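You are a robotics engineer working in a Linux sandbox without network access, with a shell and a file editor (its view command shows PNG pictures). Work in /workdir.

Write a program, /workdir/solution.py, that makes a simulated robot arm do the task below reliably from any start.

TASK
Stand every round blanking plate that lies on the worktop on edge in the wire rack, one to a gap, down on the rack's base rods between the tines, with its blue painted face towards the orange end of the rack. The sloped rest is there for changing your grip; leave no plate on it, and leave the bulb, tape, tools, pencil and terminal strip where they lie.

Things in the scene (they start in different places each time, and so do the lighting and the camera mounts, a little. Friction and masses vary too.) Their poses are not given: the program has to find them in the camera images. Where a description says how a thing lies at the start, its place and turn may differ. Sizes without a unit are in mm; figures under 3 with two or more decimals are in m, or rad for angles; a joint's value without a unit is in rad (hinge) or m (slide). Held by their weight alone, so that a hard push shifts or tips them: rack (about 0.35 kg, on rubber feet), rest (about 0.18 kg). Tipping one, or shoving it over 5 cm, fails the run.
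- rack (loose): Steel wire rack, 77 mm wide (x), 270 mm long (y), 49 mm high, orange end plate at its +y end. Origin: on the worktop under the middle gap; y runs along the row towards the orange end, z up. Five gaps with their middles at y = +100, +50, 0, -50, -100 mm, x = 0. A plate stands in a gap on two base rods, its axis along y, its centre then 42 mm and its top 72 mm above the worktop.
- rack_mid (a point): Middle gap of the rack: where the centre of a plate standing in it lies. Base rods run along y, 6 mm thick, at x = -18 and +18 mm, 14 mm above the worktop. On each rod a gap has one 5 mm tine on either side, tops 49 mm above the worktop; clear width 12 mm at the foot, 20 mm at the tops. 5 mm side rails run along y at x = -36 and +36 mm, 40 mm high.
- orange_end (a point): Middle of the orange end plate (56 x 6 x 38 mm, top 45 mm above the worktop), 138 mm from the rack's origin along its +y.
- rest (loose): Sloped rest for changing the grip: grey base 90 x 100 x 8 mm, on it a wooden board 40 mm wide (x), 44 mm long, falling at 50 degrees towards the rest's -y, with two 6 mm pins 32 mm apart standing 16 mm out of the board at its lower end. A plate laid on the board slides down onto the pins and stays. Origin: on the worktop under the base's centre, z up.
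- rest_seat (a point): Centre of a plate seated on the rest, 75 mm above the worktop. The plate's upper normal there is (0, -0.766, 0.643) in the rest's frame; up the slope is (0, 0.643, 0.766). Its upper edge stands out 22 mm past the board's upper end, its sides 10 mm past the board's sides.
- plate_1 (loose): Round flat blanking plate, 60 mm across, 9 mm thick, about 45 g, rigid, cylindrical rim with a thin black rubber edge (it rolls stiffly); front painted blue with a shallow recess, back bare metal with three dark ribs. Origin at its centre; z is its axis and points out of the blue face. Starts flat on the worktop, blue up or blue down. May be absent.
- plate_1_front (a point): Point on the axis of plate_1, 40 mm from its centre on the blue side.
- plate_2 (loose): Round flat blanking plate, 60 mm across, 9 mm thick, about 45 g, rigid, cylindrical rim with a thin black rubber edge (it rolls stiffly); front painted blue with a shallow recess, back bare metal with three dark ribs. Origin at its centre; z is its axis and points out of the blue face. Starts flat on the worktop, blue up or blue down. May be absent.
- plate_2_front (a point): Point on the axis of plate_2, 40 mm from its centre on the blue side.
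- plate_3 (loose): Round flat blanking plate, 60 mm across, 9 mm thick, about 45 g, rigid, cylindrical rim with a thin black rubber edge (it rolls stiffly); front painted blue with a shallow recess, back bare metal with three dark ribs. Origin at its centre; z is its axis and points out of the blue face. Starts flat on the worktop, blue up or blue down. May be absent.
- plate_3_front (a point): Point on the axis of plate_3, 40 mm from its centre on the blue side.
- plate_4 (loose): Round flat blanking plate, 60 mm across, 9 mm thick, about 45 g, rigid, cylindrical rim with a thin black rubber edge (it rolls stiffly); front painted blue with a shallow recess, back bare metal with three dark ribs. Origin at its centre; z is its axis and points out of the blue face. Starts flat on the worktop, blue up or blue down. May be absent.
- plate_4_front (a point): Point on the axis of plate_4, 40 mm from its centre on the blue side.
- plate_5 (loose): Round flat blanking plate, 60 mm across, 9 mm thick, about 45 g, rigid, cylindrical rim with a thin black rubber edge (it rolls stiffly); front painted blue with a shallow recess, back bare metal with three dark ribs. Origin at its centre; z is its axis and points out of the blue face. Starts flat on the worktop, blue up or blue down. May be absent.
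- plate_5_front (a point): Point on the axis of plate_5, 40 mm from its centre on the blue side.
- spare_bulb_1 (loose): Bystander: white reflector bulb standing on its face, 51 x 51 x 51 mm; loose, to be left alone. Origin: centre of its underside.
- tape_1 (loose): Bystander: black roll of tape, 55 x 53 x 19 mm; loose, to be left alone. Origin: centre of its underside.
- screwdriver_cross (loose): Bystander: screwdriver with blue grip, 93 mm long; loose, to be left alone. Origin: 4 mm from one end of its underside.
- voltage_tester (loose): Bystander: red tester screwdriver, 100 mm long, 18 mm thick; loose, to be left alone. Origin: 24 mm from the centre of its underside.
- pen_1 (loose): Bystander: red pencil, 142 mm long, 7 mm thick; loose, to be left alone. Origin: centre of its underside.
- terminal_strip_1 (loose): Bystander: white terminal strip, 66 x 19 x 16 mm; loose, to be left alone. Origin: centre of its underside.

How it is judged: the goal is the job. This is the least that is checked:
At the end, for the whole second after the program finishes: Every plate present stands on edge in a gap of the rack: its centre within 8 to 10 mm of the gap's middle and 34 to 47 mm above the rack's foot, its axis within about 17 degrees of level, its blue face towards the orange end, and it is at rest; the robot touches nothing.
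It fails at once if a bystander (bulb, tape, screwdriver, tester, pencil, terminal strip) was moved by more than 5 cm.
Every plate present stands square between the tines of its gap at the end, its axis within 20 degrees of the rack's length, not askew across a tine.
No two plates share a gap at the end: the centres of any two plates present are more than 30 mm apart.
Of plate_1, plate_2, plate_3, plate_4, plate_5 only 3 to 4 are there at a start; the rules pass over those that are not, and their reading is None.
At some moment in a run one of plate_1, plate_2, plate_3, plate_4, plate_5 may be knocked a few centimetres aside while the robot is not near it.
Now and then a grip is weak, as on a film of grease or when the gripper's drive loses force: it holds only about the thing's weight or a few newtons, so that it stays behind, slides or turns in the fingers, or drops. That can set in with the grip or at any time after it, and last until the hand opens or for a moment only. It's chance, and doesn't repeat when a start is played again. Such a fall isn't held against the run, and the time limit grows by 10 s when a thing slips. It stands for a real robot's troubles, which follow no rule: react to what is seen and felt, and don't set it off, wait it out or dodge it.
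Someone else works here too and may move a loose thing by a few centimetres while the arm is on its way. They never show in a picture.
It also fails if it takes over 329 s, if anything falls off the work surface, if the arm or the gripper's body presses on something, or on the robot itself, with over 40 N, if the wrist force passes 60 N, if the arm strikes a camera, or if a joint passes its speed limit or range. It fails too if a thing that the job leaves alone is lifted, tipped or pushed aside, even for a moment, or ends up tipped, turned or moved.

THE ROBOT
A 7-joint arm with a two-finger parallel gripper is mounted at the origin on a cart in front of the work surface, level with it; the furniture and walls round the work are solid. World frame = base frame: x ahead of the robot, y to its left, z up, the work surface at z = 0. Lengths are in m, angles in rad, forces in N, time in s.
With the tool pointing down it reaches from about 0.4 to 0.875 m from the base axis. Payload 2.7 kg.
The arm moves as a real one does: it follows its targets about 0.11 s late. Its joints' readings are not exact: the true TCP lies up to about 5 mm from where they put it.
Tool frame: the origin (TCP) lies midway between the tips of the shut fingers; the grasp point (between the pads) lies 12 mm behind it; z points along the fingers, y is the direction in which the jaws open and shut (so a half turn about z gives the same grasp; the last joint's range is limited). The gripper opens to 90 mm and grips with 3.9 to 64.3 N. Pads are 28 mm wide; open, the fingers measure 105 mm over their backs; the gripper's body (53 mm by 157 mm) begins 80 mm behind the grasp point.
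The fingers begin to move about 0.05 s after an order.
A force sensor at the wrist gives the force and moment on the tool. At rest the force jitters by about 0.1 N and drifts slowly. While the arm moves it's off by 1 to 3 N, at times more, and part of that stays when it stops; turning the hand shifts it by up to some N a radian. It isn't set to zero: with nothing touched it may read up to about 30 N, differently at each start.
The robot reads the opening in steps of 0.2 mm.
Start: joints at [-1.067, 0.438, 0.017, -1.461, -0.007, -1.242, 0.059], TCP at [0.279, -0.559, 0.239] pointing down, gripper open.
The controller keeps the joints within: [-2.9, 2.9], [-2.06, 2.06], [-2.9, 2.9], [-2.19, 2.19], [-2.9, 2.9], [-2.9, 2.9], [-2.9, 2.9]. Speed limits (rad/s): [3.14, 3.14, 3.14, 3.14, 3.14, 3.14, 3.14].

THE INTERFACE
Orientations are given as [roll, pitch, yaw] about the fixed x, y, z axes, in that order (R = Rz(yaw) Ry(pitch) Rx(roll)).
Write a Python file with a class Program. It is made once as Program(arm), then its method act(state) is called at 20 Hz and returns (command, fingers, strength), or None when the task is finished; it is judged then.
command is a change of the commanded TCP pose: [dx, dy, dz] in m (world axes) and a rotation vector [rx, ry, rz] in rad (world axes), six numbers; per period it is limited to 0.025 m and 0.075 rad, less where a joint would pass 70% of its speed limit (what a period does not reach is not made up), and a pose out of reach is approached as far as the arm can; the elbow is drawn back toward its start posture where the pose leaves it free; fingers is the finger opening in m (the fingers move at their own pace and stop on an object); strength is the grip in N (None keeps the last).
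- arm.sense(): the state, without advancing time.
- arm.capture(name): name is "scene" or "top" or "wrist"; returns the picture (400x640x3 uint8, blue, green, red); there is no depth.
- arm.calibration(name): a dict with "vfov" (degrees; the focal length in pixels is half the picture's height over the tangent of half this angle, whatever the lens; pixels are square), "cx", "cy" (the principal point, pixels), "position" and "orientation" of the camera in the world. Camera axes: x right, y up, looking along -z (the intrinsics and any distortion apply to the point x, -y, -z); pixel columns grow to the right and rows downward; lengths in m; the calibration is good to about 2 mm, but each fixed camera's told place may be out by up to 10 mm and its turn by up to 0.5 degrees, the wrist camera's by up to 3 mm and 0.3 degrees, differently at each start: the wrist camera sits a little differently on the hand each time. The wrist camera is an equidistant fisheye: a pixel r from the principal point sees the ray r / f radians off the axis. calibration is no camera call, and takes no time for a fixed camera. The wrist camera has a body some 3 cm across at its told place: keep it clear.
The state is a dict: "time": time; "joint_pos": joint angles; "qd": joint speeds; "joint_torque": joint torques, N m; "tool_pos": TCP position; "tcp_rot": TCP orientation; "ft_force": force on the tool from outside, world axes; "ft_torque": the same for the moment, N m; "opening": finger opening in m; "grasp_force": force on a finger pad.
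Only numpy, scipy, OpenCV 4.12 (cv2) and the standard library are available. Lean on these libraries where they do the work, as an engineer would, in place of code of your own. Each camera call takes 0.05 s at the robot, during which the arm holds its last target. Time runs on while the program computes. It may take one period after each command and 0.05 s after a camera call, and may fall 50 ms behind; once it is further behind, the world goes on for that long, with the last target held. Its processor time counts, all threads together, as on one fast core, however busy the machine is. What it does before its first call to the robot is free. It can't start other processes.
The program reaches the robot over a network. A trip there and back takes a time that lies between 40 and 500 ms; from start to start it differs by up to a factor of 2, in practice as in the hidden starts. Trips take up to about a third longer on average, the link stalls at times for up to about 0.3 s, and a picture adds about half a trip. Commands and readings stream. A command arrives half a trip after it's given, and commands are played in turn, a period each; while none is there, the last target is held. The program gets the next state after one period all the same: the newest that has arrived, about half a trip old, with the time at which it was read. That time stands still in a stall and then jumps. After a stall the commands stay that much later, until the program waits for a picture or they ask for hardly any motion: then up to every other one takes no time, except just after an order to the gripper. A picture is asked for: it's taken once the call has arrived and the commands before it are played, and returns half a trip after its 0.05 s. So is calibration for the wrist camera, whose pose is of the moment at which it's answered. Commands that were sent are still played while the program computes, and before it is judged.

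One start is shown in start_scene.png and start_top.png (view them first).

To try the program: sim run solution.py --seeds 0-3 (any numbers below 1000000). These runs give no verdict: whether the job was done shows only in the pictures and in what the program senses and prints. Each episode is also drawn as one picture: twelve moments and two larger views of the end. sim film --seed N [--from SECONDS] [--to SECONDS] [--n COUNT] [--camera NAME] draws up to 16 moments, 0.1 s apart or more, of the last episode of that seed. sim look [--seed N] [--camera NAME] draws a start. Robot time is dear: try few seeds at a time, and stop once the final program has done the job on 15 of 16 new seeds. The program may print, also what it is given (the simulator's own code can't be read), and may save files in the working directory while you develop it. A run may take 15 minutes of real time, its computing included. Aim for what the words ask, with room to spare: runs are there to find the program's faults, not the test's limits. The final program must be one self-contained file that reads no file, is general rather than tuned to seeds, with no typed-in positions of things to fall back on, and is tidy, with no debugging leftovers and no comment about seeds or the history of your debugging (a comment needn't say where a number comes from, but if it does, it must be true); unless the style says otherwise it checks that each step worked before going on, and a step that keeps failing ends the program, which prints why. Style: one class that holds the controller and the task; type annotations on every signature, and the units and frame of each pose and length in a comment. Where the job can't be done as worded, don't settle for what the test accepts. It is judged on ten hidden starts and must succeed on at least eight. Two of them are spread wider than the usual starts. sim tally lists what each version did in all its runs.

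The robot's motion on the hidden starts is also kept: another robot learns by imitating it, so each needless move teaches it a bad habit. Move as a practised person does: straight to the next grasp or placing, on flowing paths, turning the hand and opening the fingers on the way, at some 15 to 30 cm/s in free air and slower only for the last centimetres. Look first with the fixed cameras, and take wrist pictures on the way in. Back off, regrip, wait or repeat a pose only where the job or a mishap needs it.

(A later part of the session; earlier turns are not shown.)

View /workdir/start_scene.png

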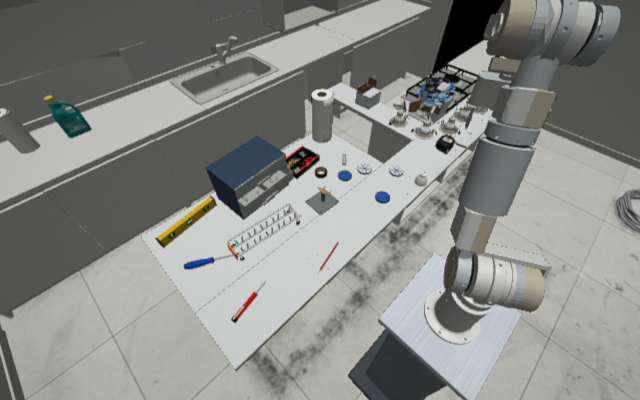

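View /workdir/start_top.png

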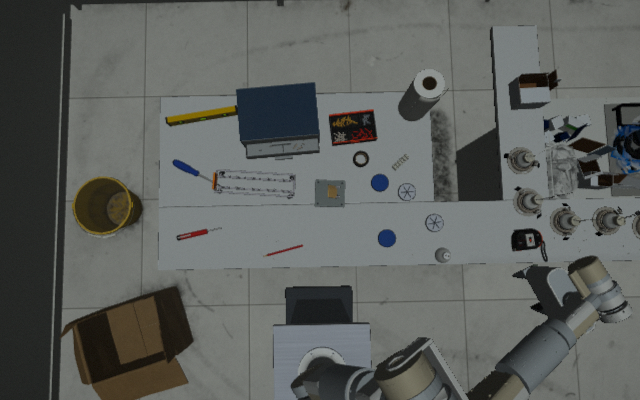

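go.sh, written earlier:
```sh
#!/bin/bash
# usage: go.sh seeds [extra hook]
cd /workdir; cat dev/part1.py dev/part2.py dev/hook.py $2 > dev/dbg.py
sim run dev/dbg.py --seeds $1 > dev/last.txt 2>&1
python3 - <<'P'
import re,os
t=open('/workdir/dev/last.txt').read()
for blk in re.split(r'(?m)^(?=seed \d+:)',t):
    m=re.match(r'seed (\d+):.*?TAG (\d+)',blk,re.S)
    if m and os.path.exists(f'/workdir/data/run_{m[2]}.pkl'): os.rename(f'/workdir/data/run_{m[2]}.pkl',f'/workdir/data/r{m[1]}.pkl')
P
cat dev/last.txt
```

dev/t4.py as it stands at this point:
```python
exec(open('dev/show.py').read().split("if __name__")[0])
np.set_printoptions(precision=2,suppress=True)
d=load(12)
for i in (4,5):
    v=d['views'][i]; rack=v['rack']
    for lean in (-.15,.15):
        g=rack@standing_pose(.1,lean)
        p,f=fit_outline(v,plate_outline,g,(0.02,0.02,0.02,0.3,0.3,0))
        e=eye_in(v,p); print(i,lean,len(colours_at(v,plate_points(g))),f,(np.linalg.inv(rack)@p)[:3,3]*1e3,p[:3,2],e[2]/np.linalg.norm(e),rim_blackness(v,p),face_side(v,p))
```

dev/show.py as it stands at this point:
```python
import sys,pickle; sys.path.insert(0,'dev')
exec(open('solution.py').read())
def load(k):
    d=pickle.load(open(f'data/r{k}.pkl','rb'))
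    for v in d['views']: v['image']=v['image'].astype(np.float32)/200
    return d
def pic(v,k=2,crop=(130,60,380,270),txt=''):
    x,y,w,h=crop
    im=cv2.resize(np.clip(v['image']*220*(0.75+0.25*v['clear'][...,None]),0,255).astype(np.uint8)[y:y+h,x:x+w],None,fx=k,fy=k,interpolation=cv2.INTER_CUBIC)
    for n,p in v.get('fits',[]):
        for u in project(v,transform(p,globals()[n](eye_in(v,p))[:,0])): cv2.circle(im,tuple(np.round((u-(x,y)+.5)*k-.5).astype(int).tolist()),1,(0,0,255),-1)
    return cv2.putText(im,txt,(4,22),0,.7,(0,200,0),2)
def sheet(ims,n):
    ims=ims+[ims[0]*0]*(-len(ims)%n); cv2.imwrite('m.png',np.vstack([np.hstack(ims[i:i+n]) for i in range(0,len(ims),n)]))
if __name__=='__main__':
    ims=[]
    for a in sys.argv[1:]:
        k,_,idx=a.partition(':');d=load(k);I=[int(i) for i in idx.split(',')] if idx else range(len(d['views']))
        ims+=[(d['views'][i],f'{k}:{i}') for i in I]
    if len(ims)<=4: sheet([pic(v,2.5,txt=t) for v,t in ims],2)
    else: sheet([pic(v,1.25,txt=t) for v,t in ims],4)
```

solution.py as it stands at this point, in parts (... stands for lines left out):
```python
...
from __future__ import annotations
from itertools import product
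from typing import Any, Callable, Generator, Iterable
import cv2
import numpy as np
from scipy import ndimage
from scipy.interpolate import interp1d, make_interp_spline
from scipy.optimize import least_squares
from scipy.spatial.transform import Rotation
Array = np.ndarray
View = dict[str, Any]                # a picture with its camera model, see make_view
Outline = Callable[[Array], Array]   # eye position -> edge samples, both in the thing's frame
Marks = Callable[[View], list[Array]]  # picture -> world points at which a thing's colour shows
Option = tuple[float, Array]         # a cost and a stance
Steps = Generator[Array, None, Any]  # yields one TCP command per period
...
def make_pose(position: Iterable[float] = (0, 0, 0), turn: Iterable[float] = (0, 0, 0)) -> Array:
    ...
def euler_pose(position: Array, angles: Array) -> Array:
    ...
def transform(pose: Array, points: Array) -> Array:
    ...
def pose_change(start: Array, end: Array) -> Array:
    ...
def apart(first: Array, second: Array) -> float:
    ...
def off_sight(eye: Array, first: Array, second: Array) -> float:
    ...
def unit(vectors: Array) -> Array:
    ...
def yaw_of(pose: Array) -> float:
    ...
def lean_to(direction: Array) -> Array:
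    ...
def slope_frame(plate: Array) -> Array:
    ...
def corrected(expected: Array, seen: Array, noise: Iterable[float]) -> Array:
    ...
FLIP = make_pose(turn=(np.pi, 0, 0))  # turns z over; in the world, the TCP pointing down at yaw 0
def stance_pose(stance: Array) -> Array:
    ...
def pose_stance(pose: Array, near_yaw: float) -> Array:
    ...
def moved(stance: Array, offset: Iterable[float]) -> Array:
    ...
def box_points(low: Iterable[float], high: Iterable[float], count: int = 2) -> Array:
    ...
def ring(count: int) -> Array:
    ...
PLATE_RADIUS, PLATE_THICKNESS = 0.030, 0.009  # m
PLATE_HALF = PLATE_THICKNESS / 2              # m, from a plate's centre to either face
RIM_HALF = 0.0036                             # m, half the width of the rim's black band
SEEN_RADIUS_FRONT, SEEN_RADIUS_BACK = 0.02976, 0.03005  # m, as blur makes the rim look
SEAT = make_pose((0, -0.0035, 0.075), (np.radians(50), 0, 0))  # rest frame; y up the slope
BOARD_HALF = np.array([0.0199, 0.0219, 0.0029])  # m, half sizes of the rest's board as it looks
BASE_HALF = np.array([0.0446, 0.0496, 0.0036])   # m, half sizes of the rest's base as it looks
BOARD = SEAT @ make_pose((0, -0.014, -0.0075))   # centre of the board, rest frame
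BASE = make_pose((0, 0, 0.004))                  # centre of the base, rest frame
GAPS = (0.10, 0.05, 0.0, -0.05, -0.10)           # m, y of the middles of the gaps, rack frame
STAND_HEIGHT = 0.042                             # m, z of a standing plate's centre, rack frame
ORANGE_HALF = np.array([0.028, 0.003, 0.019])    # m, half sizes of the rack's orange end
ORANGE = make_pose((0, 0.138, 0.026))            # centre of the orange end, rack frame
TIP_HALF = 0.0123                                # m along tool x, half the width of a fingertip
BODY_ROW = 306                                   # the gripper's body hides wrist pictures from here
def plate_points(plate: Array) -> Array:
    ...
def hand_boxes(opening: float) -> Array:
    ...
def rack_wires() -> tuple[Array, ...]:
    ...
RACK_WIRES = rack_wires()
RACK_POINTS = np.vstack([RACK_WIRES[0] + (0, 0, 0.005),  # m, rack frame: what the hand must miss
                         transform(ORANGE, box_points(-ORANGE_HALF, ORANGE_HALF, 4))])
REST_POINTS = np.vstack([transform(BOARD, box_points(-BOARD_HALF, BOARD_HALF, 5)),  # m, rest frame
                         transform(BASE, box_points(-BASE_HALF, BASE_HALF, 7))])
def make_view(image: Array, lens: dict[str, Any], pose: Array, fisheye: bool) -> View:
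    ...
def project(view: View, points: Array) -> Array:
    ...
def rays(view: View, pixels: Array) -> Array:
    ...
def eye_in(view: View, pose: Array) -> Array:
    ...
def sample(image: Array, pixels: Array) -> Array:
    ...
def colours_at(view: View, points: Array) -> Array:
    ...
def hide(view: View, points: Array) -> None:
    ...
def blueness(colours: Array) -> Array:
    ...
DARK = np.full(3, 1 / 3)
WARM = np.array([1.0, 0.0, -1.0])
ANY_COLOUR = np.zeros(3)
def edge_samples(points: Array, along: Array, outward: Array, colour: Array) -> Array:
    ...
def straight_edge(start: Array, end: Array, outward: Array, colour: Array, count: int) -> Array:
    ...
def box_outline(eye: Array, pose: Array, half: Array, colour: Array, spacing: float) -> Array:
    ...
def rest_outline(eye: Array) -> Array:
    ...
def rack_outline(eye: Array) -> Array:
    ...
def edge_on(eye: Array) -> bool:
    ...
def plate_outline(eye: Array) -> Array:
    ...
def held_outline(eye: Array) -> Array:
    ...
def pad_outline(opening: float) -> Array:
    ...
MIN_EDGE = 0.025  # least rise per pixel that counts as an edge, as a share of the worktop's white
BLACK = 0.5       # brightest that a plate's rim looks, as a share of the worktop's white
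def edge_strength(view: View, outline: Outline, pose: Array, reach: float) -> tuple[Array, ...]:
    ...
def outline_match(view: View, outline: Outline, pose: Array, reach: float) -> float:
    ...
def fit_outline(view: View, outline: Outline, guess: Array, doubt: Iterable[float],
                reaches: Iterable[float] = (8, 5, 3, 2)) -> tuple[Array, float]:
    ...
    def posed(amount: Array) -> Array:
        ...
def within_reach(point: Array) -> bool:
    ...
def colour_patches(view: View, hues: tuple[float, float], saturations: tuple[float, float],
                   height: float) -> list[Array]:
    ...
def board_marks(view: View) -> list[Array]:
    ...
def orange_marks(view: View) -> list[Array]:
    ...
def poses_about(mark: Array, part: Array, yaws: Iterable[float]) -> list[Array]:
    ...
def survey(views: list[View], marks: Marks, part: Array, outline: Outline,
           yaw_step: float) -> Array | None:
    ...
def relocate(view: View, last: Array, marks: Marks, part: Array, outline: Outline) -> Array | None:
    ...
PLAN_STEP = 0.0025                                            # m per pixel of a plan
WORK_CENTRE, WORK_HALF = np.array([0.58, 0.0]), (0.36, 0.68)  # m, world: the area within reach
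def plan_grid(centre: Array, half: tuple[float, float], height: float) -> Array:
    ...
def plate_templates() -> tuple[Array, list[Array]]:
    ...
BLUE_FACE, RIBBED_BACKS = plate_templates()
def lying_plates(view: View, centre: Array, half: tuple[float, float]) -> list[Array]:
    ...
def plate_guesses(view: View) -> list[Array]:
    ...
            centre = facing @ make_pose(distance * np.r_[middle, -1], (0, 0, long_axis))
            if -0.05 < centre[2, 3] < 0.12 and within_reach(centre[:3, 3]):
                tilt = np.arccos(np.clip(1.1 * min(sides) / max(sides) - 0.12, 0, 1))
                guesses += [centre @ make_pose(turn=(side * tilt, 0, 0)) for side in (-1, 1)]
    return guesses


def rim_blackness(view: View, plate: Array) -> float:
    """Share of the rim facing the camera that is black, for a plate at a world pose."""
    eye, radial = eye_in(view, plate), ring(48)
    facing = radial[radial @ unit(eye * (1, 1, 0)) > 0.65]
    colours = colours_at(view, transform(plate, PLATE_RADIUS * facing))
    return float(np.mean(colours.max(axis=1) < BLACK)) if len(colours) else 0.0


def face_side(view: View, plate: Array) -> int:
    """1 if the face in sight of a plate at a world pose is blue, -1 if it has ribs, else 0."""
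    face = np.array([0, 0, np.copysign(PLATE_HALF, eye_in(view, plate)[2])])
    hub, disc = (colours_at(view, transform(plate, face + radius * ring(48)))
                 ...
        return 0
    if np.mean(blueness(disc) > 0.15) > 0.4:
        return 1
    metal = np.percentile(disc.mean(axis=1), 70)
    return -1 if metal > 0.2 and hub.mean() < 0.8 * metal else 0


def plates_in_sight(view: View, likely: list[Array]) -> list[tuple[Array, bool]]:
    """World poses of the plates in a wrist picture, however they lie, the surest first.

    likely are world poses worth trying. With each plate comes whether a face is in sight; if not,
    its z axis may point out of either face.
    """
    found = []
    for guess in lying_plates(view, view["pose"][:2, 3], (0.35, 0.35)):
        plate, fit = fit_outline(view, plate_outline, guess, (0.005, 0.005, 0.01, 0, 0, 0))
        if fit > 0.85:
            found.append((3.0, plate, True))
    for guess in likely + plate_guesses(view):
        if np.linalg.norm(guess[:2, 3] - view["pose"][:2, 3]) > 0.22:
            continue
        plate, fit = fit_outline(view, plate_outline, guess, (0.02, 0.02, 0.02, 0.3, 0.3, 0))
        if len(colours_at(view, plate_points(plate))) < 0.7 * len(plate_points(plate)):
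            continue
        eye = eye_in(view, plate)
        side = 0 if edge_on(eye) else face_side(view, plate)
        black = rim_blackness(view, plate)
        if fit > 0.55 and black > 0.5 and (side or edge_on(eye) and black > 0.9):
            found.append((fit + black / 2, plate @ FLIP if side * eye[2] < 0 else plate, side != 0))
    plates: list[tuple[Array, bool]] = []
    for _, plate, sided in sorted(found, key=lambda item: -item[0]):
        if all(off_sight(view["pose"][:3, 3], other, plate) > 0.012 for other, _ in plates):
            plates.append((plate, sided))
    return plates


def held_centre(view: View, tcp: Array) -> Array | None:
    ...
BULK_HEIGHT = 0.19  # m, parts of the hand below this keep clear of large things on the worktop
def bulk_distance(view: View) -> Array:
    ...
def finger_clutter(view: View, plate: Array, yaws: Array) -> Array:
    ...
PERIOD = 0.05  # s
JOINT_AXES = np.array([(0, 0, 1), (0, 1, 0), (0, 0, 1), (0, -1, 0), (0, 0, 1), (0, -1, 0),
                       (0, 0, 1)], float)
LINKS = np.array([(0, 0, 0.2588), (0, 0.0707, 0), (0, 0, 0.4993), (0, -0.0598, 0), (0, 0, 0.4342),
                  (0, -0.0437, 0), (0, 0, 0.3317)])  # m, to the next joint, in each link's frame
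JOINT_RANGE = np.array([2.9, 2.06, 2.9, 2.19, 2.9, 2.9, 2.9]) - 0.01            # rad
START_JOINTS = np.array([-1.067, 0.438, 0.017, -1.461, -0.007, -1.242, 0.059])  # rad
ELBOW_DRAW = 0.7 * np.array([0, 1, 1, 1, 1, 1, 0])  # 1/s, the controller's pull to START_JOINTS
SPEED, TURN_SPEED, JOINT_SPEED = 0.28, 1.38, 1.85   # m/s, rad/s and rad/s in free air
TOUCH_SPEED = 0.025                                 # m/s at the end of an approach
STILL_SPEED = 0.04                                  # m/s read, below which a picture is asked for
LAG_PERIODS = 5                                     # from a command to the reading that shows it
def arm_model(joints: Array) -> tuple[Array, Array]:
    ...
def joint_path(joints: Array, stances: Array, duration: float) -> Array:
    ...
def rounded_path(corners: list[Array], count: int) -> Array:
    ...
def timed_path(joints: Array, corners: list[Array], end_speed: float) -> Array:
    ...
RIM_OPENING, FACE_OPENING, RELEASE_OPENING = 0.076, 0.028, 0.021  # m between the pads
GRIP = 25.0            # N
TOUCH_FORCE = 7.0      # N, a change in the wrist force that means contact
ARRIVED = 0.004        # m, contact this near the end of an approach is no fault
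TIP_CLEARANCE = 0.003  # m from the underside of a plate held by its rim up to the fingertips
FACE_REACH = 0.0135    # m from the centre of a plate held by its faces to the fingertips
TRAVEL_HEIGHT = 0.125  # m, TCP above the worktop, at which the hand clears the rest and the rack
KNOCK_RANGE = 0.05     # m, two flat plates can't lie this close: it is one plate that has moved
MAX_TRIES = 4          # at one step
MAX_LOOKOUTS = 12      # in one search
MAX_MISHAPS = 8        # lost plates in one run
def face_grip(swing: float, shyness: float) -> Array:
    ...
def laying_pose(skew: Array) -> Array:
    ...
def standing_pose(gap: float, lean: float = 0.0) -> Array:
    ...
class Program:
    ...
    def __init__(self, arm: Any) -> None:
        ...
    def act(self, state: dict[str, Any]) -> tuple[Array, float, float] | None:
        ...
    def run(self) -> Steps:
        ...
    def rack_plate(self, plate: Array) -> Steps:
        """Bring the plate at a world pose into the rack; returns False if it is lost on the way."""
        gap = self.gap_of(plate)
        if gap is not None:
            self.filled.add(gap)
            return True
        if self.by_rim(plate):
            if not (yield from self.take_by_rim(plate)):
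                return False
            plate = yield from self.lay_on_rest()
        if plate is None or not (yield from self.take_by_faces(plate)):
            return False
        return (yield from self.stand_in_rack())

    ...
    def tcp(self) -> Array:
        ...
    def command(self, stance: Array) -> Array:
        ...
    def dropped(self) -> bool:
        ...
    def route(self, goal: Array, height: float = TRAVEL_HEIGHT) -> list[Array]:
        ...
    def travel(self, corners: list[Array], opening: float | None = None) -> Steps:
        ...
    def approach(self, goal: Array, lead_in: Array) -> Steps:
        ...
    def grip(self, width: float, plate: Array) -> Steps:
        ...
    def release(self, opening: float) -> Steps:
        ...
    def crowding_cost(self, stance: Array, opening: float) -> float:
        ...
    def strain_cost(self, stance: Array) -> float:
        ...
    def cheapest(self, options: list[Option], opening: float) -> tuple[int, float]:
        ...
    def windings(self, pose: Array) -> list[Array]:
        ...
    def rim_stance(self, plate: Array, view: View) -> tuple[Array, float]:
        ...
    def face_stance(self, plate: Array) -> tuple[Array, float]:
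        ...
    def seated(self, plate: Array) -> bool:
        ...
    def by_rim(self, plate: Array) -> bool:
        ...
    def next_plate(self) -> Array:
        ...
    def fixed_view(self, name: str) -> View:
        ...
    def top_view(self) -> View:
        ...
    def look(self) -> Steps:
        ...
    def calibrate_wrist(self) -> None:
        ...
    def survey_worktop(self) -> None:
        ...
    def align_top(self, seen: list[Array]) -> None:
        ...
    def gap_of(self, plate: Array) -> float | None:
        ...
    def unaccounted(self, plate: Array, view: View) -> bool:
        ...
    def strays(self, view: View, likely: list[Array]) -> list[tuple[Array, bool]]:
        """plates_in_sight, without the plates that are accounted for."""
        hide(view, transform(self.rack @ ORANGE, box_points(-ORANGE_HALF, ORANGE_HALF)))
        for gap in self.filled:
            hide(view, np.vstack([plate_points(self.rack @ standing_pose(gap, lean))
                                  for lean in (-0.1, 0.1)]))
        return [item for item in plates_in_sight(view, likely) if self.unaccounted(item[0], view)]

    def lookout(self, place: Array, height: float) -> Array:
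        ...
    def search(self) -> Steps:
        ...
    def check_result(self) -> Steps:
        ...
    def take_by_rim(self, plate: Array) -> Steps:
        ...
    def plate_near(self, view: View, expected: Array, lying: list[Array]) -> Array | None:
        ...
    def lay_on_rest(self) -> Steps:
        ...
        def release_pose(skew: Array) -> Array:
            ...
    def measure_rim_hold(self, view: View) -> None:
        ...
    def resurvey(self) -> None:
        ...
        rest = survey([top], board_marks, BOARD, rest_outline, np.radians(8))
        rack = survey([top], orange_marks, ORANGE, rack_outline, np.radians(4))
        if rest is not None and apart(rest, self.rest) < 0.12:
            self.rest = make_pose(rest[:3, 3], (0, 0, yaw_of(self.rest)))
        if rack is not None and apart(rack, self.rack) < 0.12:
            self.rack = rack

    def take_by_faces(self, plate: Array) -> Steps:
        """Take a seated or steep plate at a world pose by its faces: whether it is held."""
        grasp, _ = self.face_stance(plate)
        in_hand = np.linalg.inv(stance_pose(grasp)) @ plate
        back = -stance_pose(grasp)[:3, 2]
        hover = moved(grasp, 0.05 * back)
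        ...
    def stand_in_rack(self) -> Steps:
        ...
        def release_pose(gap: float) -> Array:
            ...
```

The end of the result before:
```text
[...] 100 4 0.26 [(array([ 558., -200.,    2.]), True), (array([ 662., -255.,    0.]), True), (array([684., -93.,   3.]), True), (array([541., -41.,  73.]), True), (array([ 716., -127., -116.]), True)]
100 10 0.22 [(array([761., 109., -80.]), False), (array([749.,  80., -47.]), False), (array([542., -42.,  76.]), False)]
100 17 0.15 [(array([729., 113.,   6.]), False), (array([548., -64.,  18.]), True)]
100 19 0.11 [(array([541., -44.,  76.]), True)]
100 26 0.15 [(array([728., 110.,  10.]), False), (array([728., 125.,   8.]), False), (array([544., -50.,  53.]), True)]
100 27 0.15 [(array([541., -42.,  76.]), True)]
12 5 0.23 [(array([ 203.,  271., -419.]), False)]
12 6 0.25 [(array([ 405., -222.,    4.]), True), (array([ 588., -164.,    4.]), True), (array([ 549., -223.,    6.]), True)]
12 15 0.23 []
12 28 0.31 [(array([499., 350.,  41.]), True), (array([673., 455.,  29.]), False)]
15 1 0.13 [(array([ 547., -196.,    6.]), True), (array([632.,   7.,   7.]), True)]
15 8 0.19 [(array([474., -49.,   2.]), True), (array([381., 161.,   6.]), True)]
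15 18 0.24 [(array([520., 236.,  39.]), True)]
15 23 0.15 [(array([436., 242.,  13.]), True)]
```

```bash
cd /workdir && sed -i 's/< 0.7 \* len(plate_points(plate))/< 0.85 * len(plate_points(plate))/' solution.py && dev/go.sh 100 dev/slip.py; dev/go.sh 12 dev/drop2.py;  dev/go.sh 101 dev/drop.py
```

```text
seed 100: ran (84.23 s, 0.62 s of it while the program computed)
  peaks (forces smoothed over 0.04 s; joint_speed as a share of its limit): {'wrist_N': 15.96, 'joint_speed': 0.56}; upsets: ['plate_5 knocked at 8.7 s']
  printed:
    TAG 3768
          rest [541.3 -41.8   0.8] yaw 30.2 moved 10.2
    ## SLIP 13.1167
          WEAK gf 0.1 w 10.9 t 13.27 stand_in_rack
    14.0 s: a plate is not where it should be.
          rack [519.  263.2  -0.1] yaw -13.2 moved 9.1
    ## SLIP 33.9333
          WEAK gf 0.1 w 10.9 t 34.08 stand_in_rack
    34.8 s: a plate is not where it should be.
    ## SLIP 52.2917
          WEAK gf 0.1 w 10.9 t 52.44 stand_in_rack
    53.3 s: a plate is not where it should be.
    ## SLIP 73.7667
          WEAK gf 0.1 w 10.9 t 73.92 stand_in_rack
    74.7 s: a plate is not where it should be.
    82.69 check_result look#20 q=[  43   45   12 -173   -6  -96 -233] 
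    4 plates stand in the rack.
seed 100 drawn, picture: /workdir/pics/film_62_100.png
1 run
seed 12: ran (96.34 s, 4.38 s of it while the program computed)
  peaks (forces smoothed over 0.04 s; joint_speed as a share of its limit): {'wrist_N': 3.34, 'joint_speed': 0.58}; upsets: ['plate_2 knocked at 16.7 s']
  printed:
    TAG 98496
    ## DROP t=15.59 [  9.1  72.7 130. ]
          WEAK gf 0.0 w 10.9 t 15.79 stand_in_rack
          stand_in_rack approach False t=16.32 left [ 3.  -1.  68.7] dF [ 0.5 -0.1 -0. ]
    16.6 s: a plate is not where it should be.
    17.96 search look#4 q=[  48   60   24 -144  -15 -112 -221] 
          stray [505.9 395.4  40.2] [18. 98. -5.] False
    19.38 search look#5 q=[  62   73   22 -118  -15 -125 -213] 
          stray [507.1 391.5  40.2] [-19. -76.  63.] True
    20.9 s: a plate is not where it should be.
    22.46 search look#7 q=[  62   67    9 -133   -6 -115 -218] 
          stray [506.3 395.7  40.3] [17. 98.  1.] False
    23.68 search look#8 q=[  67   74   11 -117   -7 -124 -211] 
          stray [505.9 392.3  39.2] [-19. -76.  62.] True
    25.2 s: a plate is not where it should be.
    26.76 search look#10 q=[  64   67    6 -132   -4 -115 -220] 
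          stray [506.6 396.2  41.2] [17. 98.  3.] False
    27.95 search look#11 q=[  68   74    9 -116   -6 -124 -213] 
          stray [506.  392.2  39.5] [-19. -76.  62.] True
    29.5 s: a plate is not where it should be.
    31.05 search look#13 q=[  65   67    5 -132   -3 -115 -220] 
          stray [506.6 396.1  40.2] [18. 98.  3.] False
    32.33 search look#14 q=[  69   74    8 -116   -6 -124 -213] 
          stray [506.5 394.3  39.4] [18. 98.  1.] True
          WEAK gf 14.1 w 9.0 t 46.58 stand_in_rack
    ## DROP t=48.36 [  -0.6 -100.8  123.2]
          WEAK gf 0.0 w 10.9 t 48.51 stand_in_rack
          stand_in_rack approach False t=48.81 left [-0.1  0.9 22.6] dF [ 1.3 -0.3 -0.6]
    49.1 s: a plate is not where it should be.
    50.53 search look#19 q=[  57   25   -4 -199    1  -90   68] 
          stray [474.8 200.7  42.2] [-17. -98.  -2.] False
          stray [328.6 171.4  46.9] [ 13. -99.   0.] False
    51.82 search look#20 q=[  45   21  -11 -202    3  -91   47] 
          stray [474.7 203.   41.1] [-22. -80. -56.] True
    53.3 s: a plate is not where it should be.
    54.73 search look#22 q=[  56   24   -9 -201    3  -89   70] 
          stray [475.5 199.2  39.8] [-17. -99.   0.] False
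          stray [322.3 143.3  33.4] [ -8. 100.  -1.] False
    55.95 search look#23 q=[  48   22  -14 -201    3  -91   56] 
          stray [473.3 201.   40.8] [16. 99. -1.] True
    ## DROP t=70.60 [ 18.3  -5.3 127.6]
          WEAK gf 0.0 w 10.9 t 71.03 stand_in_rack
          stand_in_rack approach False t=71.66 left [ 0.2  0.  71.1] dF [-0.  -0.2 -0.1]
    72.0 s: a plate is not where it should be.
    73.29 search look#28 q=[  45   54   20 -155  -12 -107 -223] 
          stray [492.8 347.5  68.9] [17. 98. -3.] False
          stray [679.8 462.8  23.5] [ 78. -46.  42.] False
    74.68 search look#29 q=[  58   65   19 -133  -12 -118 -213] 
          stray [498.3 347.1  40.5] [18. 98.  1.] True
    ## DROP t=90.41 [  7.9  -9.6 126.2]
          WEAK gf 0.0 w 10.9 t 90.56 stand_in_rack
          stand_in_rack approach False t=91.05 left [-0.2 -1.5 69.3] dF [-0.3 -0.3 -0.2]
    91.3 s: a plate is not where it should be.
    92.68 search look#34 q=[  39   48   18 -165   -9 -103 -224] 
          stray [489.2 297.4  42.5] [-16. -99.   6.] False
    94.08 search look#35 q=[  33   38    6 -177   -2  -99 -230] 
          stray [490.1 299.3  36.9] [16. 99. -3.] True
    94.82 check_result look#36 q=[  34   38    4 -177   -2  -99 -231] 
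    4 plates stand in the rack.
seed 12 drawn, picture: /workdir/pics/film_63_12.png
1 run
seed 101: ran (103.19 s, 1.77 s of it while the program computed)
  peaks (forces smoothed over 0.04 s; joint_speed as a share of its limit): {'wrist_N': 8.2, 'joint_speed': 0.58}; upsets: ['plate_1 knocked at 50.3 s']
  printed:
    TAG 72820
          rest [468.5 -83.9  -0.7] yaw 0.1 moved 6.1
    ## DROP ('lay_on_rest', 56) t=7.22 [467.2 -90.6 117.1]
          WEAK gf 0.0 w 61.0 t 7.38 lay_on_rest
          lay_on_rest approach False t=7.67 left [-0.5 -2.5  3.7] dF [0.  0.2 0.3]
    8.0 s: a plate is not where it should be.
    9.51 search look#2 q=[  -5   24    7 -199   -2  -91  160] 
          stray [466.6 -89.2  76.9] [ -1.  75. -66.] True
    ## DROP ('stand_in_rack', 16) t=29.91 [466.7 -76.  123.9]
          WEAK gf 0.0 w 10.9 t 30.21 stand_in_rack
    30.7 s: a plate is not where it should be.
    32.40 search look#8 q=[   2   23    2 -202   -1  -89 -126] 
          stray [482.5  21.1   4.1] [  0.   0. 100.] True
    ## DROP ('lay_on_rest', 23) t=54.57 [ 524.3 -177.7  128.2]
          WEAK gf 0.0 w 61.2 t 54.72 lay_on_rest
    55.2 s: a plate is not where it should be.
    56.60 search look#14 q=[   6   30  -27 -195   10  -90   25] 
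          stray [ 513.6 -168.4    5.1] [  0.   0. 100.] True
    ## DROP ('stand_in_rack', 45) t=88.02 [477.9 100.2 131.9]
          WEAK gf 0.0 w 10.9 t 88.17 stand_in_rack
    88.7 s: a plate is not where it should be.
    90.00 search look#22 q=[  20   38   16 -179   -7  -97 -226] 
          stray [488.7 124.7  39.5] [ -4.  88. -48.] True
          stray [455.7 -15.4  36.9] [  1. -82.  57.] False
          GRIP FAILED 93.35
    93.3 s: a plate is not where it should be.
    94.83 search look#24 q=[  34   41  -10 -177    5  -97 -237] 
          stray [488.7 126.8  41.6] [ -4.  88. -47.] True
    101.67 check_result look#27 q=[  47   38   -2 -186    2  -91 -276] 
    4 plates stand in the rack.
seed 101 drawn, picture: /workdir/pics/film_64_101.png
1 run
```

```bash
cd /workdir && cat > dev/t6.py <<'E'
exec(open('dev/show.py').read().split("if __name__")[0])
np.set_printoptions(precision=2,suppress=True)
d=load(12)
for i in (5,8,14,20,23,29,35):
    v=d['views'][i]; lk=[v['rack']@standing_pose(g,l) for g in GAPS for l in(-.15,.15) if g not in v['filled']]
    print(i)
    for n,g in enumerate(lk+plate_guesses(v)):
        p,f=fit_outline(v,plate_outline,g,(0.02,0.02,0.02,0.3,0.3,0))
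        b=rim_blackness(v,p)
        if f>.5 and b>.5: print('   ',n<len(lk),round(f,2),round(b,2),p[:3,3]*1e3,p[:3,2],face_side(v,p),len(colours_at(v,plate_points(p))))
E
python3 dev/t6.py;  python3 dev/show.py 12:5,8,20,23
```

View /workdir/m.png

```text
5
    True 0.91 0.93 [507.15 390.5   37.36] [ 0.19  0.76 -0.63] 1 48
    True 0.91 1.0 [507.48 393.87  40.47] [0.18 0.98 0.01] 1 48
    False 0.92 1.0 [507.07 391.44  39.92] [-0.2  -0.76  0.63] 1 48
    False 0.91 1.0 [507.49 393.81  40.3 ] [0.18 0.98 0.01] 1 48
    False 0.93 1.0 [ 539.89  -94.04 -127.14] [-0.03  0.61 -0.79] 0 48
    False 0.93 1.0 [ 539.89  -91.91 -125.53] [ 0.03 -0.61  0.79] 0 48
    False 0.91 1.0 [507.09 391.57  40.28] [-0.19 -0.76  0.62] 1 48
    False 0.94 1.0 [507.45 393.67  39.91] [0.18 0.98 0.01] 1 48
    False 0.92 1.0 [507.11 391.4   39.78] [-0.19 -0.75  0.63] 1 48
    False 0.91 1.0 [507.48 393.79  40.27] [0.18 0.98 0.01] 1 48
    False 0.92 1.0 [507.08 391.46  39.96] [-0.19 -0.76  0.63] 1 48
    False 0.91 1.0 [507.47 393.84  40.39] [0.18 0.98 0.01] 1 48
    False 0.95 1.0 [528.37 624.35 100.86] [-0.17 -0.9   0.41] -1 48
    False 0.9 1.0 [ 720.3  -207.41  -23.53] [-0.21  0.9  -0.38] 0 22
    False 0.97 1.0 [ 720.21 -207.92  -22.9 ] [-0.14  0.24  0.96] 0 22
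    False 0.92 1.0 [507.05 391.62  40.34] [-0.19 -0.76  0.63] 1 48
    False 0.94 1.0 [507.47 393.63  39.76] [0.18 0.98 0.01] 1 48
    False 0.98 1.0 [528.34 624.36 100.88] [-0.18 -0.9   0.41] -1 48
    False 0.96 1.0 [ 710.48 -171.36   -5.49] [-0.2   0.88 -0.42] 0 22
    False 0.96 1.0 [ 710.61 -171.86   -4.7 ] [-0.13  0.2   0.97] 0 21
    False 0.97 1.0 [528.35 624.25 101.06] [-0.17 -0.9   0.41] -1 48
8
    True 0.92 0.93 [505.93 391.24  36.16] [ 0.19  0.76 -0.62] 1 48
    True 0.92 1.0 [506.26 394.24  38.39] [0.18 0.98 0.01] 1 48
    False 0.92 1.0 [ 593.45 -180.06    2.13] [-0.01  0.    1.  ] 1 48
    False 0.91 0.92 [505.86 392.26  39.05] [-0.19 -0.76  0.62] 1 48
    False 0.92 1.0 [506.28 394.18  38.27] [0.18 0.98 0.01] 1 48
    False 0.92 1.0 [ 593.37 -179.64    2.35] [-0.01  0.    1.  ] 1 48
    False 0.92 1.0 [ 594.13  -54.92 -100.81] [-0.02  0.61 -0.79] 0 48
    False 0.9 1.0 [ 594.54  -56.58 -102.18] [ 0.02 -0.61  0.79] 0 48
    False 0.92 1.0 [505.86 392.34  39.27] [-0.19 -0.76  0.62] 1 48
    False 0.94 1.0 [506.32 394.3   38.62] [0.18 0.98 0.01] 1 48
    False 0.94 0.92 [505.79 392.32  39.17] [-0.19 -0.76  0.62] 1 48
    False 0.91 1.0 [506.28 394.24  38.39] [0.18 0.98 0.01] 1 48
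    False 0.94 1.0 [505.82 392.23  38.95] [-0.19 -0.76  0.62] 1 48
    False 0.92 1.0 [506.3  394.34  38.71] [0.18 0.98 0.01] 1 48
    False 0.95 1.0 [527.92 624.96 101.24] [-0.17 -0.9   0.41] -1 48
    False 0.92 1.0 [ 593.43 -179.92    2.16] [-0.  0.  1.] 1 48
    False 0.92 1.0 [505.86 392.31  39.16] [-0.19 -0.76  0.62] 1 48
    False 0.94 1.0 [506.3  394.42  38.96] [0.18 0.98 0.01] 1 48
    False 0.95 1.0 [527.92 625.   101.2 ] [-0.17 -0.9   0.41] -1 48
    False 0.92 1.0 [ 593.66 -181.43    1.4 ] [-0.01  0.    1.  ] 1 48
14
    True 0.89 0.93 [506.16 391.22  36.93] [ 0.19  0.76 -0.62] 1 48
    True 0.91 1.0 [506.49 394.21  39.14] [0.18 0.98 0.01] 1 48
    False 0.92 1.0 [ 594.27 -186.02   -0.38] [-0.01  0.01  1.  ] 1 48
    False 0.91 1.0 [506.11 392.07  39.27] [-0.19 -0.76  0.62] 1 48
    False 0.92 1.0 [506.51 394.18  39.05] [0.18 0.98 0.01] 1 48
    False 0.92 1.0 [ 594.11 -185.      0.12] [-0.01  0.01  1.  ] 1 48
    False 0.93 1.0 [ 537.73 -104.56 -136.69] [-0.03  0.61 -0.8 ] 0 48
    False 0.93 1.0 [ 537.73 -104.29 -136.51] [ 0.03 -0.61  0.79] 0 48
    False 0.91 1.0 [506.15 392.1   39.42] [-0.19 -0.76  0.62] 1 48
    False 0.89 1.0 [506.54 394.2   39.06] [0.18 0.98 0.01] 1 48
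    False 0.89 0.92 [506.07 392.05  39.25] [-0.19 -0.76  0.62] 1 48
    False 0.92 1.0 [506.5  394.28  39.32] [0.18 0.98 0.01] 1 48
    False 0.52 1.0 [560.05  19.32  35.96] [ 0.89  0.45 -0.08] 0 48
    False 0.92 1.0 [506.11 392.    39.13] [-0.19 -0.76  0.62] 1 48
    False 0.91 1.0 [506.54 394.23  39.18] [0.18 0.98 0.01] 1 48
    False 0.94 1.0 [528.8  624.44 101.38] [-0.17 -0.9   0.41] -1 48
    False 0.92 1.0 [ 593.83 -182.7     1.22] [-0.01  0.    1.  ] 1 48
    False 0.89 1.0 [506.17 392.12  39.55] [-0.19 -0.76  0.62] 1 48
    False 0.92 1.0 [506.51 394.27  39.26] [0.18 0.98 0.01] 1 48
    False 0.95 1.0 [528.81 624.38 101.48] [-0.16 -0.9   0.41] -1 48
    False 0.92 1.0 [ 593.93 -183.29    0.96] [-0.01  0.01  1.  ] 1 48
20
    True 0.84 1.0 [474.02 201.68  39.34] [ 0.16  0.99 -0.01] -1 48
    False 1.0 1.0 [ 407.87 -225.1     2.27] [-0.   -0.01  1.  ] 1 48
    False 0.77 0.54 [673.15 424.57  51.2 ] [ 0.72 -0.69  0.08] 1 48
    False 1.0 1.0 [ 591.71 -167.27    3.18] [ 0.01 -0.02  1.  ] 1 48
    False 0.51 1.0 [354.37 283.9   40.11] [-0.89 -0.01  0.45] 0 48
    False 0.87 1.0 [333.94  15.39  52.43] [-0.49  0.87  0.02] 0 24
    False 0.87 1.0 [334.05  15.29  52.57] [ 0.5  -0.87 -0.02] 0 24
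    False 1.0 1.0 [ 407.89 -224.95    2.46] [-0.   -0.01  1.  ] 1 48
    False 0.72 1.0 [473.93 202.16  40.6 ] [-0.14 -0.99 -0.02] -1 48
    False 0.89 1.0 [474.66 202.95  41.05] [0.22 0.8  0.56] -1 48
    False 0.77 0.54 [673.15 424.57  51.2 ] [ 0.72 -0.69  0.08] 1 48
    False 1.0 1.0 [ 591.78 -167.64    2.76] [ 0.   -0.01  1.  ] 1 48
    False 0.53 1.0 [352.35 286.63  36.06] [-0.89 -0.01  0.45] 0 48
    False 0.8 1.0 [474.34 200.95  41.9 ] [-0.16 -0.99  0.01] -1 48
    False 0.73 1.0 [473.56 203.11  37.73] [0.14 0.99 0.02] -1 48
    False 0.51 1.0 [358.55 278.43  48.71] [-0.89 -0.01  0.46] 0 46
    False 0.69 1.0 [283.91 -13.76 -49.23] [-0.51  0.86  0.01] 0 41
    False 0.75 1.0 [336.75  16.75  57.51] [ 0.49 -0.87 -0.01] 0 22
    False 0.77 1.0 [474.3  200.99  42.1 ] [-0.15 -0.99  0.  ] -1 48
    False 0.94 1.0 [474.57 203.07  40.8 ] [0.22 0.8  0.56] -1 48
    False 1.0 1.0 [ 407.94 -224.74    2.59] [-0.01 -0.01  1.  ] 1 48
    False 0.73 1.0 [473.75 202.42  40.02] [-0.14 -0.99 -0.03] -1 48
    False 0.81 1.0 [472.69 206.35  34.74] [0.18 0.82 0.55] 0 48
    False 1.0 1.0 [ 591.76 -167.49    2.95] [ 0.   -0.01  1.  ] 1 48
    False 1.0 1.0 [ 408.06 -224.39    2.95] [-0.01 -0.02  1.  ] 1 48
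    False 1.0 1.0 [ 591.66 -167.24    3.27] [-0.   -0.01  1.  ] 1 48
23
    True 0.94 1.0 [473.07 201.75  38.4 ] [ 0.16  0.99 -0.01] -1 48
    True 0.56 1.0 [473.74 201.72  41.18] [0.18 0.86 0.48] 0 48
    False 1.0 1.0 [ 406.7  -224.94    2.  ] [-0.   -0.01  1.  ] 1 48
    False 0.94 1.0 [473.25 200.98  40.59] [-0.16 -0.99  0.01] -1 48
    False 0.91 1.0 [473.54 203.19  40.29] [0.22 0.78 0.58] -1 48
    False 1.0 1.0 [ 406.5  -225.62    1.32] [-0.   -0.01  1.  ] 1 48
    False 0.56 1.0 [551.46 -97.8  201.68] [ 0.04  0.52 -0.85] 0 24
    False 0.51 1.0 [324.71 107.71  41.12] [-0.04 -1.   -0.04] 0 39
    False 0.94 1.0 [473.25 200.96  40.72] [-0.16 -0.99  0.01] -1 48
    False 0.81 1.0 [470.93 207.84  29.68] [0.18 0.79 0.58] 0 48
    False 0.94 1.0 [473.32 200.86  41.05] [-0.16 -0.99  0.01] -1 48
    False 0.92 1.0 [473.56 203.12  40.48] [0.22 0.78 0.58] -1 48
    False 0.94 1.0 [473.33 200.83  41.24] [-0.16 -0.99  0.01] -1 48
    False 0.94 1.0 [473.6  203.08  40.59] [0.22 0.78 0.58] -1 48
    False 1.0 1.0 [ 406.47 -225.63    1.29] [-0.   -0.01  1.  ] 1 48
    False 0.52 1.0 [ 569.64 -303.25   63.12] [-0.   -0.54  0.84] 0 48
    False 1.0 1.0 [ 406.62 -225.23    1.71] [ 0.   -0.01  1.  ] 1 48
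    False 0.79 1.0 [ 593.98 -184.29  -17.37] [-0.01  0.07  1.  ] 1 34
29
    True 0.91 1.0 [498.27 347.24  40.77] [0.17 0.98 0.01] 1 48
    True 0.89 1.0 [498.27 347.2   40.64] [0.17 0.98 0.01] 1 48
    False 0.67 1.0 [662.5  458.61  43.84] [ 0.78 -0.42  0.46] 0 34
    False 0.89 0.85 [497.83 344.91  40.41] [-0.2  -0.76  0.62] 1 48
    False 0.91 1.0 [498.27 347.1   40.39] [0.18 0.98 0.01] 1 48
    False 0.67 1.0 [662.5  458.61  43.84] [ 0.78 -0.42  0.46] 0 34
    False 1.0 1.0 [ 593.52 -175.92    2.86] [0.   0.01 1.  ] 1 48
    False 0.93 1.0 [ 546.04 -107.68 -158.67] [-0.02  0.66 -0.75] 0 48
    False 0.91 1.0 [ 545.99 -106.79 -157.85] [ 0.02 -0.66  0.75] 0 48
    False 0.91 0.92 [497.83 345.17  41.12] [-0.2  -0.76  0.62] 1 48
    False 0.89 1.0 [498.28 347.17  40.59] [0.17 0.98 0.01] 1 48
    False 0.91 0.92 [497.88 345.08  40.9 ] [-0.2  -0.76  0.62] 0 48
    False 0.92 1.0 [498.28 347.12  40.47] [0.18 0.98 0.01] 1 48
    False 0.91 0.92 [497.8  345.18  41.13] [-0.2  -0.76  0.62] 1 48
    False 0.91 1.0 [498.3  347.05  40.24] [0.17 0.98 0.01] 1 48
    False 0.95 1.0 [516.43 589.08 100.64] [-0.18 -0.92  0.34] -1 48
    False 1.0 1.0 [ 593.5  -175.79    2.94] [0.   0.01 1.  ] 1 48
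    False 0.91 0.92 [497.87 345.15  41.1 ] [-0.2  -0.76  0.62] 1 48
    False 0.92 1.0 [498.25 347.17  40.6 ] [0.17 0.98 0.01] 1 48
    False 0.94 1.0 [516.41 589.21 100.44] [-0.18 -0.92  0.34] 0 48
    False 1.0 1.0 [ 593.08 -173.48    4.14] [0. 0. 1.] 1 48
35
    True 0.98 1.0 [490.05 299.34  36.92] [ 0.16  0.99 -0.03] -1 48
    True 0.75 1.0 [492.38 303.61  33.54] [0.11 0.79 0.61] -1 48
    False 0.97 1.0 [489.73 298.52  39.52] [-0.16 -0.99  0.03] -1 48
    False 0.97 1.0 [489.97 300.52  40.23] [0.08 0.77 0.63] -1 48
    False 0.77 1.0 [489.98 299.35  40.34] [-0.17 -0.99 -0.03] -1 48
    False 0.97 1.0 [490.07 299.36  36.88] [ 0.16  0.99 -0.03] -1 48
    False 0.97 1.0 [489.75 298.56  39.42] [-0.16 -0.99  0.03] -1 48
    False 0.97 1.0 [490.03 300.57  39.99] [0.08 0.77 0.63] 0 48
    False 0.74 1.0 [703.52 482.64 -16.26] [ 0.83 -0.49  0.27] 1 48
    False 0.97 1.0 [489.7  298.34  39.96] [-0.16 -0.99  0.03] -1 48
    False 0.97 1.0 [490.02 300.56  40.1 ] [0.08 0.77 0.63] 0 48
    False 0.75 1.0 [ 345.96 -510.33  -53.88] [ 0.01 -0.02  1.  ] 0 48
```

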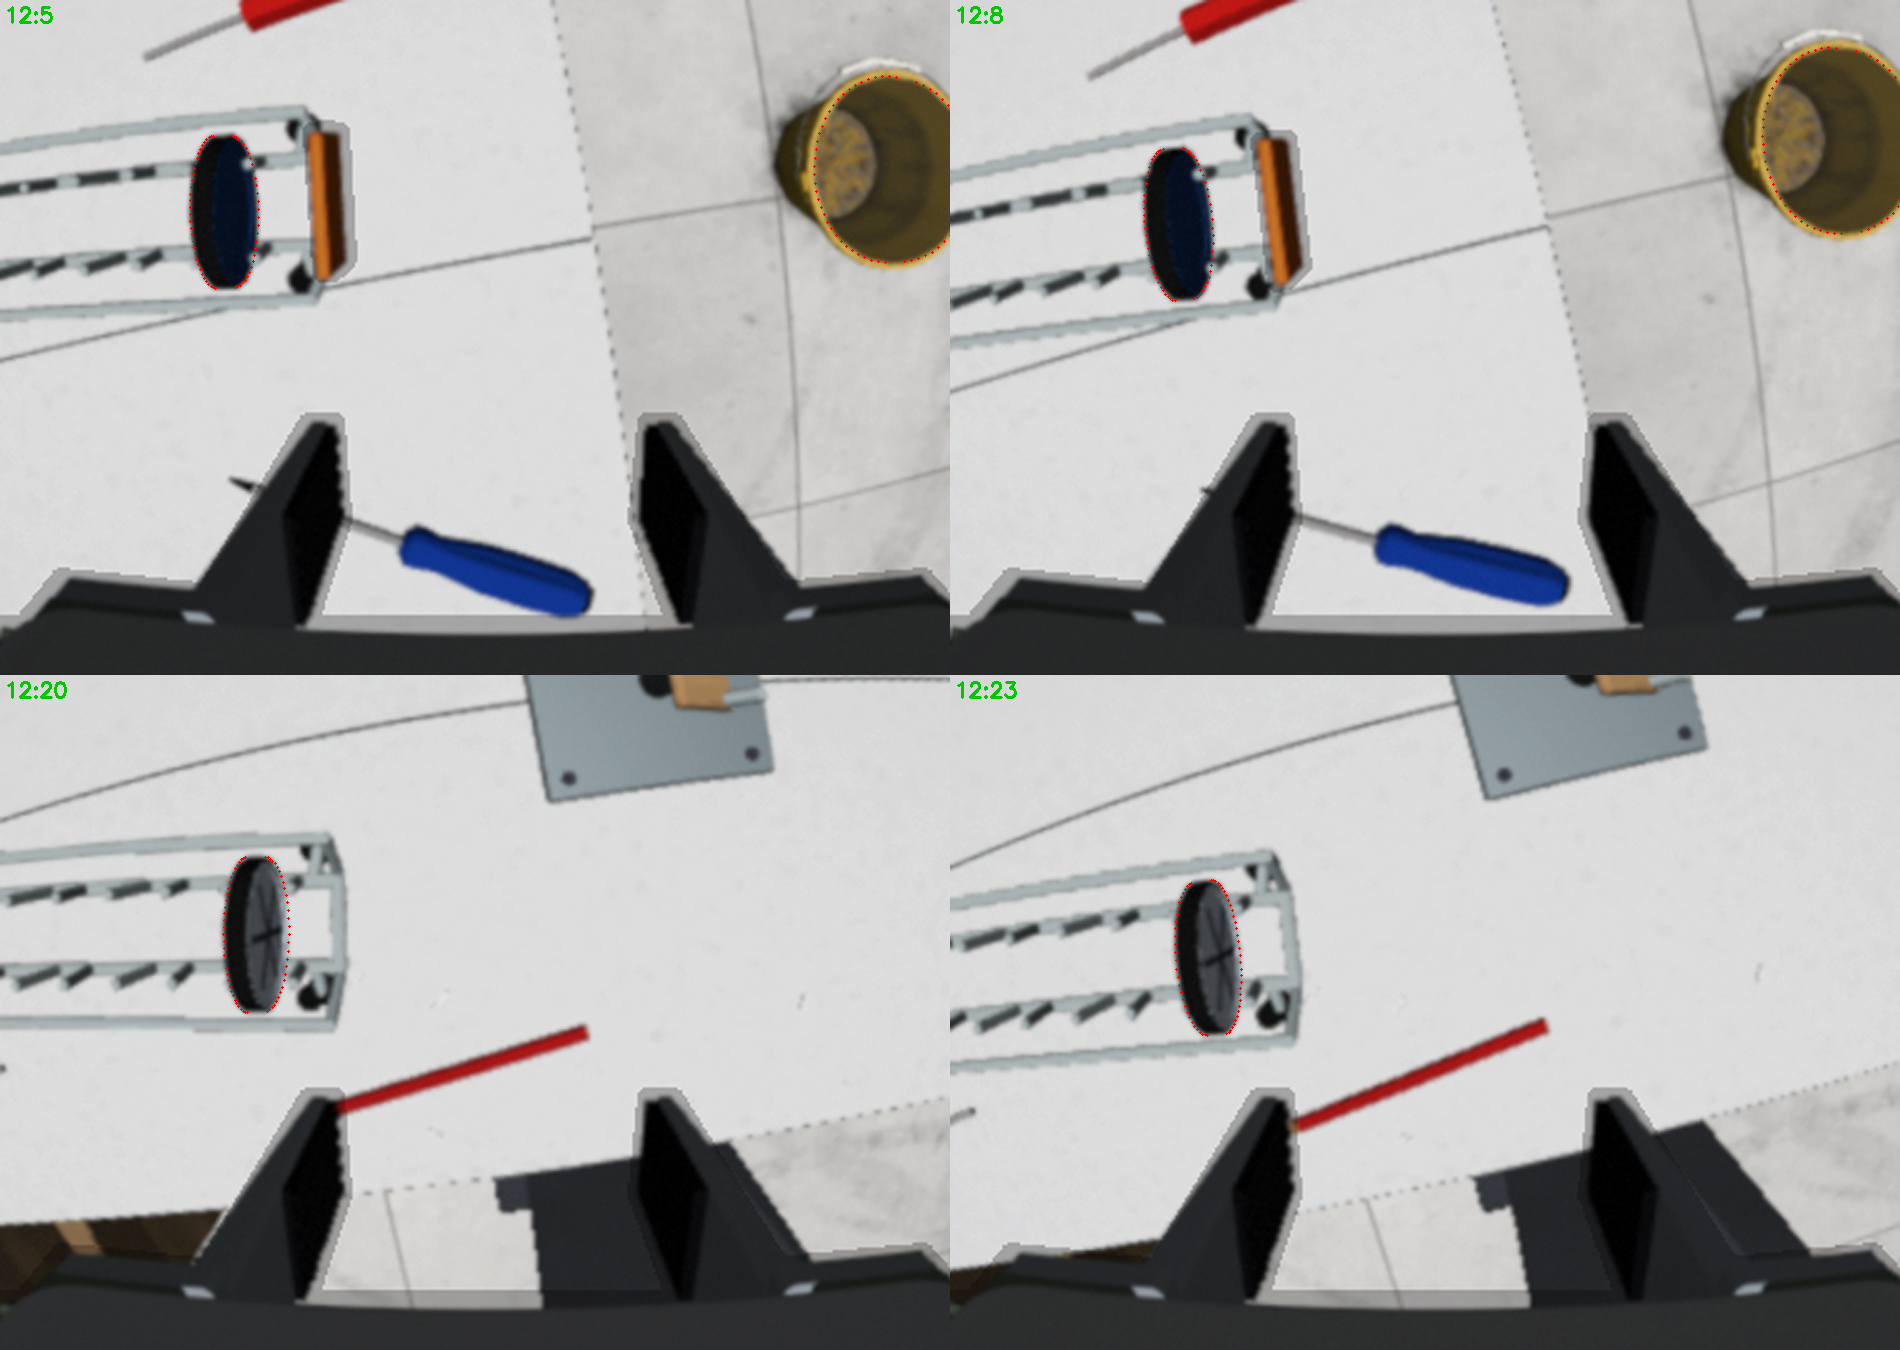

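```bash
cd /workdir && cp solution.py dev/prev.py && python3 - <<'E'
s=open('solution.py').read()
def rep(a,b):
    global s
    assert s.count(a)==1,a
    s=s.replace(a,b)
rep('''def rim_blackness(view: View, plate: Array) -> float:
    """Share of the rim facing the camera that is black, for a plate at a world pose."""
    eye, radial = eye_in(view, plate), ring(48)
    facing = radial[radial @ unit(eye * (1, 1, 0)) > 0.65]
    colours = colours_at(view, transform(plate, PLATE_RADIUS * facing))
    return float(np.mean(colours.max(axis=1) < BLACK)) if len(colours) else 0.0
''','''def rim_colours(view: View, plate: Array) -> Array:
    """Blue, green and red along the rim that faces the camera, for a plate at a world pose."""
    eye, radial = eye_in(view, plate), ring(48)
    facing = radial[radial @ unit(eye * (1, 1, 0)) > 0.65]
    return colours_at(view, transform(plate, PLATE_RADIUS * facing))


def rim_blackness(view: View, plate: Array) -> float:
    """Share of the rim facing the camera that is black, for a plate at a world pose."""
    colours = rim_colours(view, plate)
    black = (colours.max(axis=1) < BLACK) & (blueness(colours) < 0.25)
    return float(black.sum() / max(len(black), 1))
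''')
rep("""        if fit > 0.55 and black > 0.5 and (side or edge_on(eye) and black > 0.9):
            found.append((fit + black / 2, plate @ FLIP if side * eye[2] < 0 else plate, side != 0))
""","""        if fit > 0.55 and black > 0.65 and (side or edge_on(eye) and black > 0.9):
            merit = fit - 2 * rim_colours(view, plate).max(axis=1).mean()
            found.append((merit, plate @ FLIP if side * eye[2] < 0 else plate, side != 0))
""")
rep("found.append((3.0, plate, True))","found.append((1.0, plate, True))")
open('solution.py','w').write(s)
E
cat > dev/t7.py <<'E'
exec(open('dev/show.py').read().split("if __name__")[0])
np.set_printoptions(precision=0,suppress=True)
old={}; exec(open('dev/prev.py').read(),old)
for k in (0,2,3,4,6,8,9,12,15,31,100,101,102):
    d=load(k); fb=[]
    for i,v in enumerate(d['views']):
        ph=v.get('phase')
        if ph=='take_by_faces':
            ps=[p for n,p in v['fits'] if n=='plate_outline']
            if ps: fb.append(round(rim_blackness(v,ps[-1]),2))
        if ph in('check_rack','check_result'):
            v['clear'][:BODY_ROW]=1
            print(k,'check',{g:round(max(rim_blackness(v,v['rack']@standing_pose(g,l)) for l in np.linspace(-.27,.27,13)),2) for g in GAPS},sorted(v.get('filled',[])))
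        if ph=='search' and 'filled' in v:
            P=Program(None); P.rack,P.rest,P.filled,P.plates=v['rack'],v['rest'],v['filled'],v['plates']
            lk=[v['rest']@SEAT]+[v['rack']@standing_pose(g,l) for g in GAPS for l in(-.15,.15) if g not in v['filled']]
            f=lambda r:' | '.join(f"{p[:3,3]*1e3} {p[:3,2]*100} {s}" for p,s in r if P.unaccounted(p,v))
            a,b=f(old['plates_in_sight'](v,lk)),f(plates_in_sight(v,lk))
            if a!=b: print(f'  {k}:{i}\n     old',a,'\n     new',b)
    print(k,'faces',fb)
E
python3 dev/t7.py
```

```text
0 check {0.1: 1.0, 0.05: 1.0, 0.0: 0.15, -0.05: 0.21, -0.1: 1.0} [-0.1, 0.05, 0.1]
0 faces [1.0, 1.0, 1.0]
2 check {0.1: 1.0, 0.05: 1.0, 0.0: 0.21, -0.05: 0.15, -0.1: 1.0} []
2 faces [1.0, 1.0, 1.0, 1.0, 1.0]
3 faces [1.0, 1.0, 1.0, 1.0, 1.0]
4 faces [1.0]
6 check {0.1: 1.0, 0.05: 1.0, 0.0: 0.23, -0.05: 1.0, -0.1: 1.0} []
6 faces [1.0, 1.0, 1.0, 1.0, 1.0]
8 check {0.1: 1.0, 0.05: 1.0, 0.0: 1.0, -0.05: 0.23, -0.1: 0.31} []
8 faces [1.0, 1.0, 1.0]
9 check {0.1: 1.0, 0.05: 0.62, 0.0: 1.0, -0.05: 0.15, -0.1: 1.0} []
9 faces [1.0, 1.0, 1.0]
  12:20
     old [475. 203.  41.] [-22. -80. -56.] True 
     new [474. 202.  39.] [16. 99. -1.] True
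  12:23
     old [473. 202.  38.] [16. 99. -1.] True 
     new [473. 201.  41.] [16. 99. -1.] True
  12:28
     old [493. 348.  70.] [17. 98. -3.] False | [677. 462.  26.] [ 79. -47.  39.] False 
     new [493. 348.  70.] [17. 98. -3.] False
12 check {0.1: 1.0, 0.05: 1.0, 0.0: 1.0, -0.05: 0.15, -0.1: 1.0} [-0.1, 0.0, 0.05, 0.1]
12 faces [1.0, 1.0, 1.0, 1.0]
15 check {0.1: 0.54, 0.05: 0.15, 0.0: 1.0, -0.05: 1.0, -0.1: 1.0} [-0.1, -0.05, 0.0]
15 faces [1.0, 1.0, 1.0, 1.0, 1.0]
31 check {0.1: 1.0, 0.05: 0.23, 0.0: 0.31, -0.05: 1.0, -0.1: 1.0} []
31 faces [1.0, 1.0, 1.0]
100 check {0.1: 1.0, 0.05: 1.0, 0.0: 1.0, -0.05: 0.23, -0.1: 1.0} [-0.1, 0.0, 0.05, 0.1]
100 faces [1.0, 1.0, 1.0, 1.0, 1.0, 1.0, 1.0, 1.0]
  101:22
     old [489. 125.  39.] [ -4.  88. -48.] True | [456. -15.  38.] [ -1.  83. -56.] False 
     new [489. 125.  39.] [ -4.  88. -48.] True | [456. -15.  38.] [  1. -82.  57.] False
101 check {0.1: 1.0, 0.05: 1.0, 0.0: 1.0, -0.05: 0.36, -0.1: 1.0} [-0.1, 0.0, 0.05, 0.1]
101 faces [1.0, 1.0, 1.0, 1.0, 1.0, 1.0, 1.0]
102 faces [1.0, 1.0, 1.0]
```

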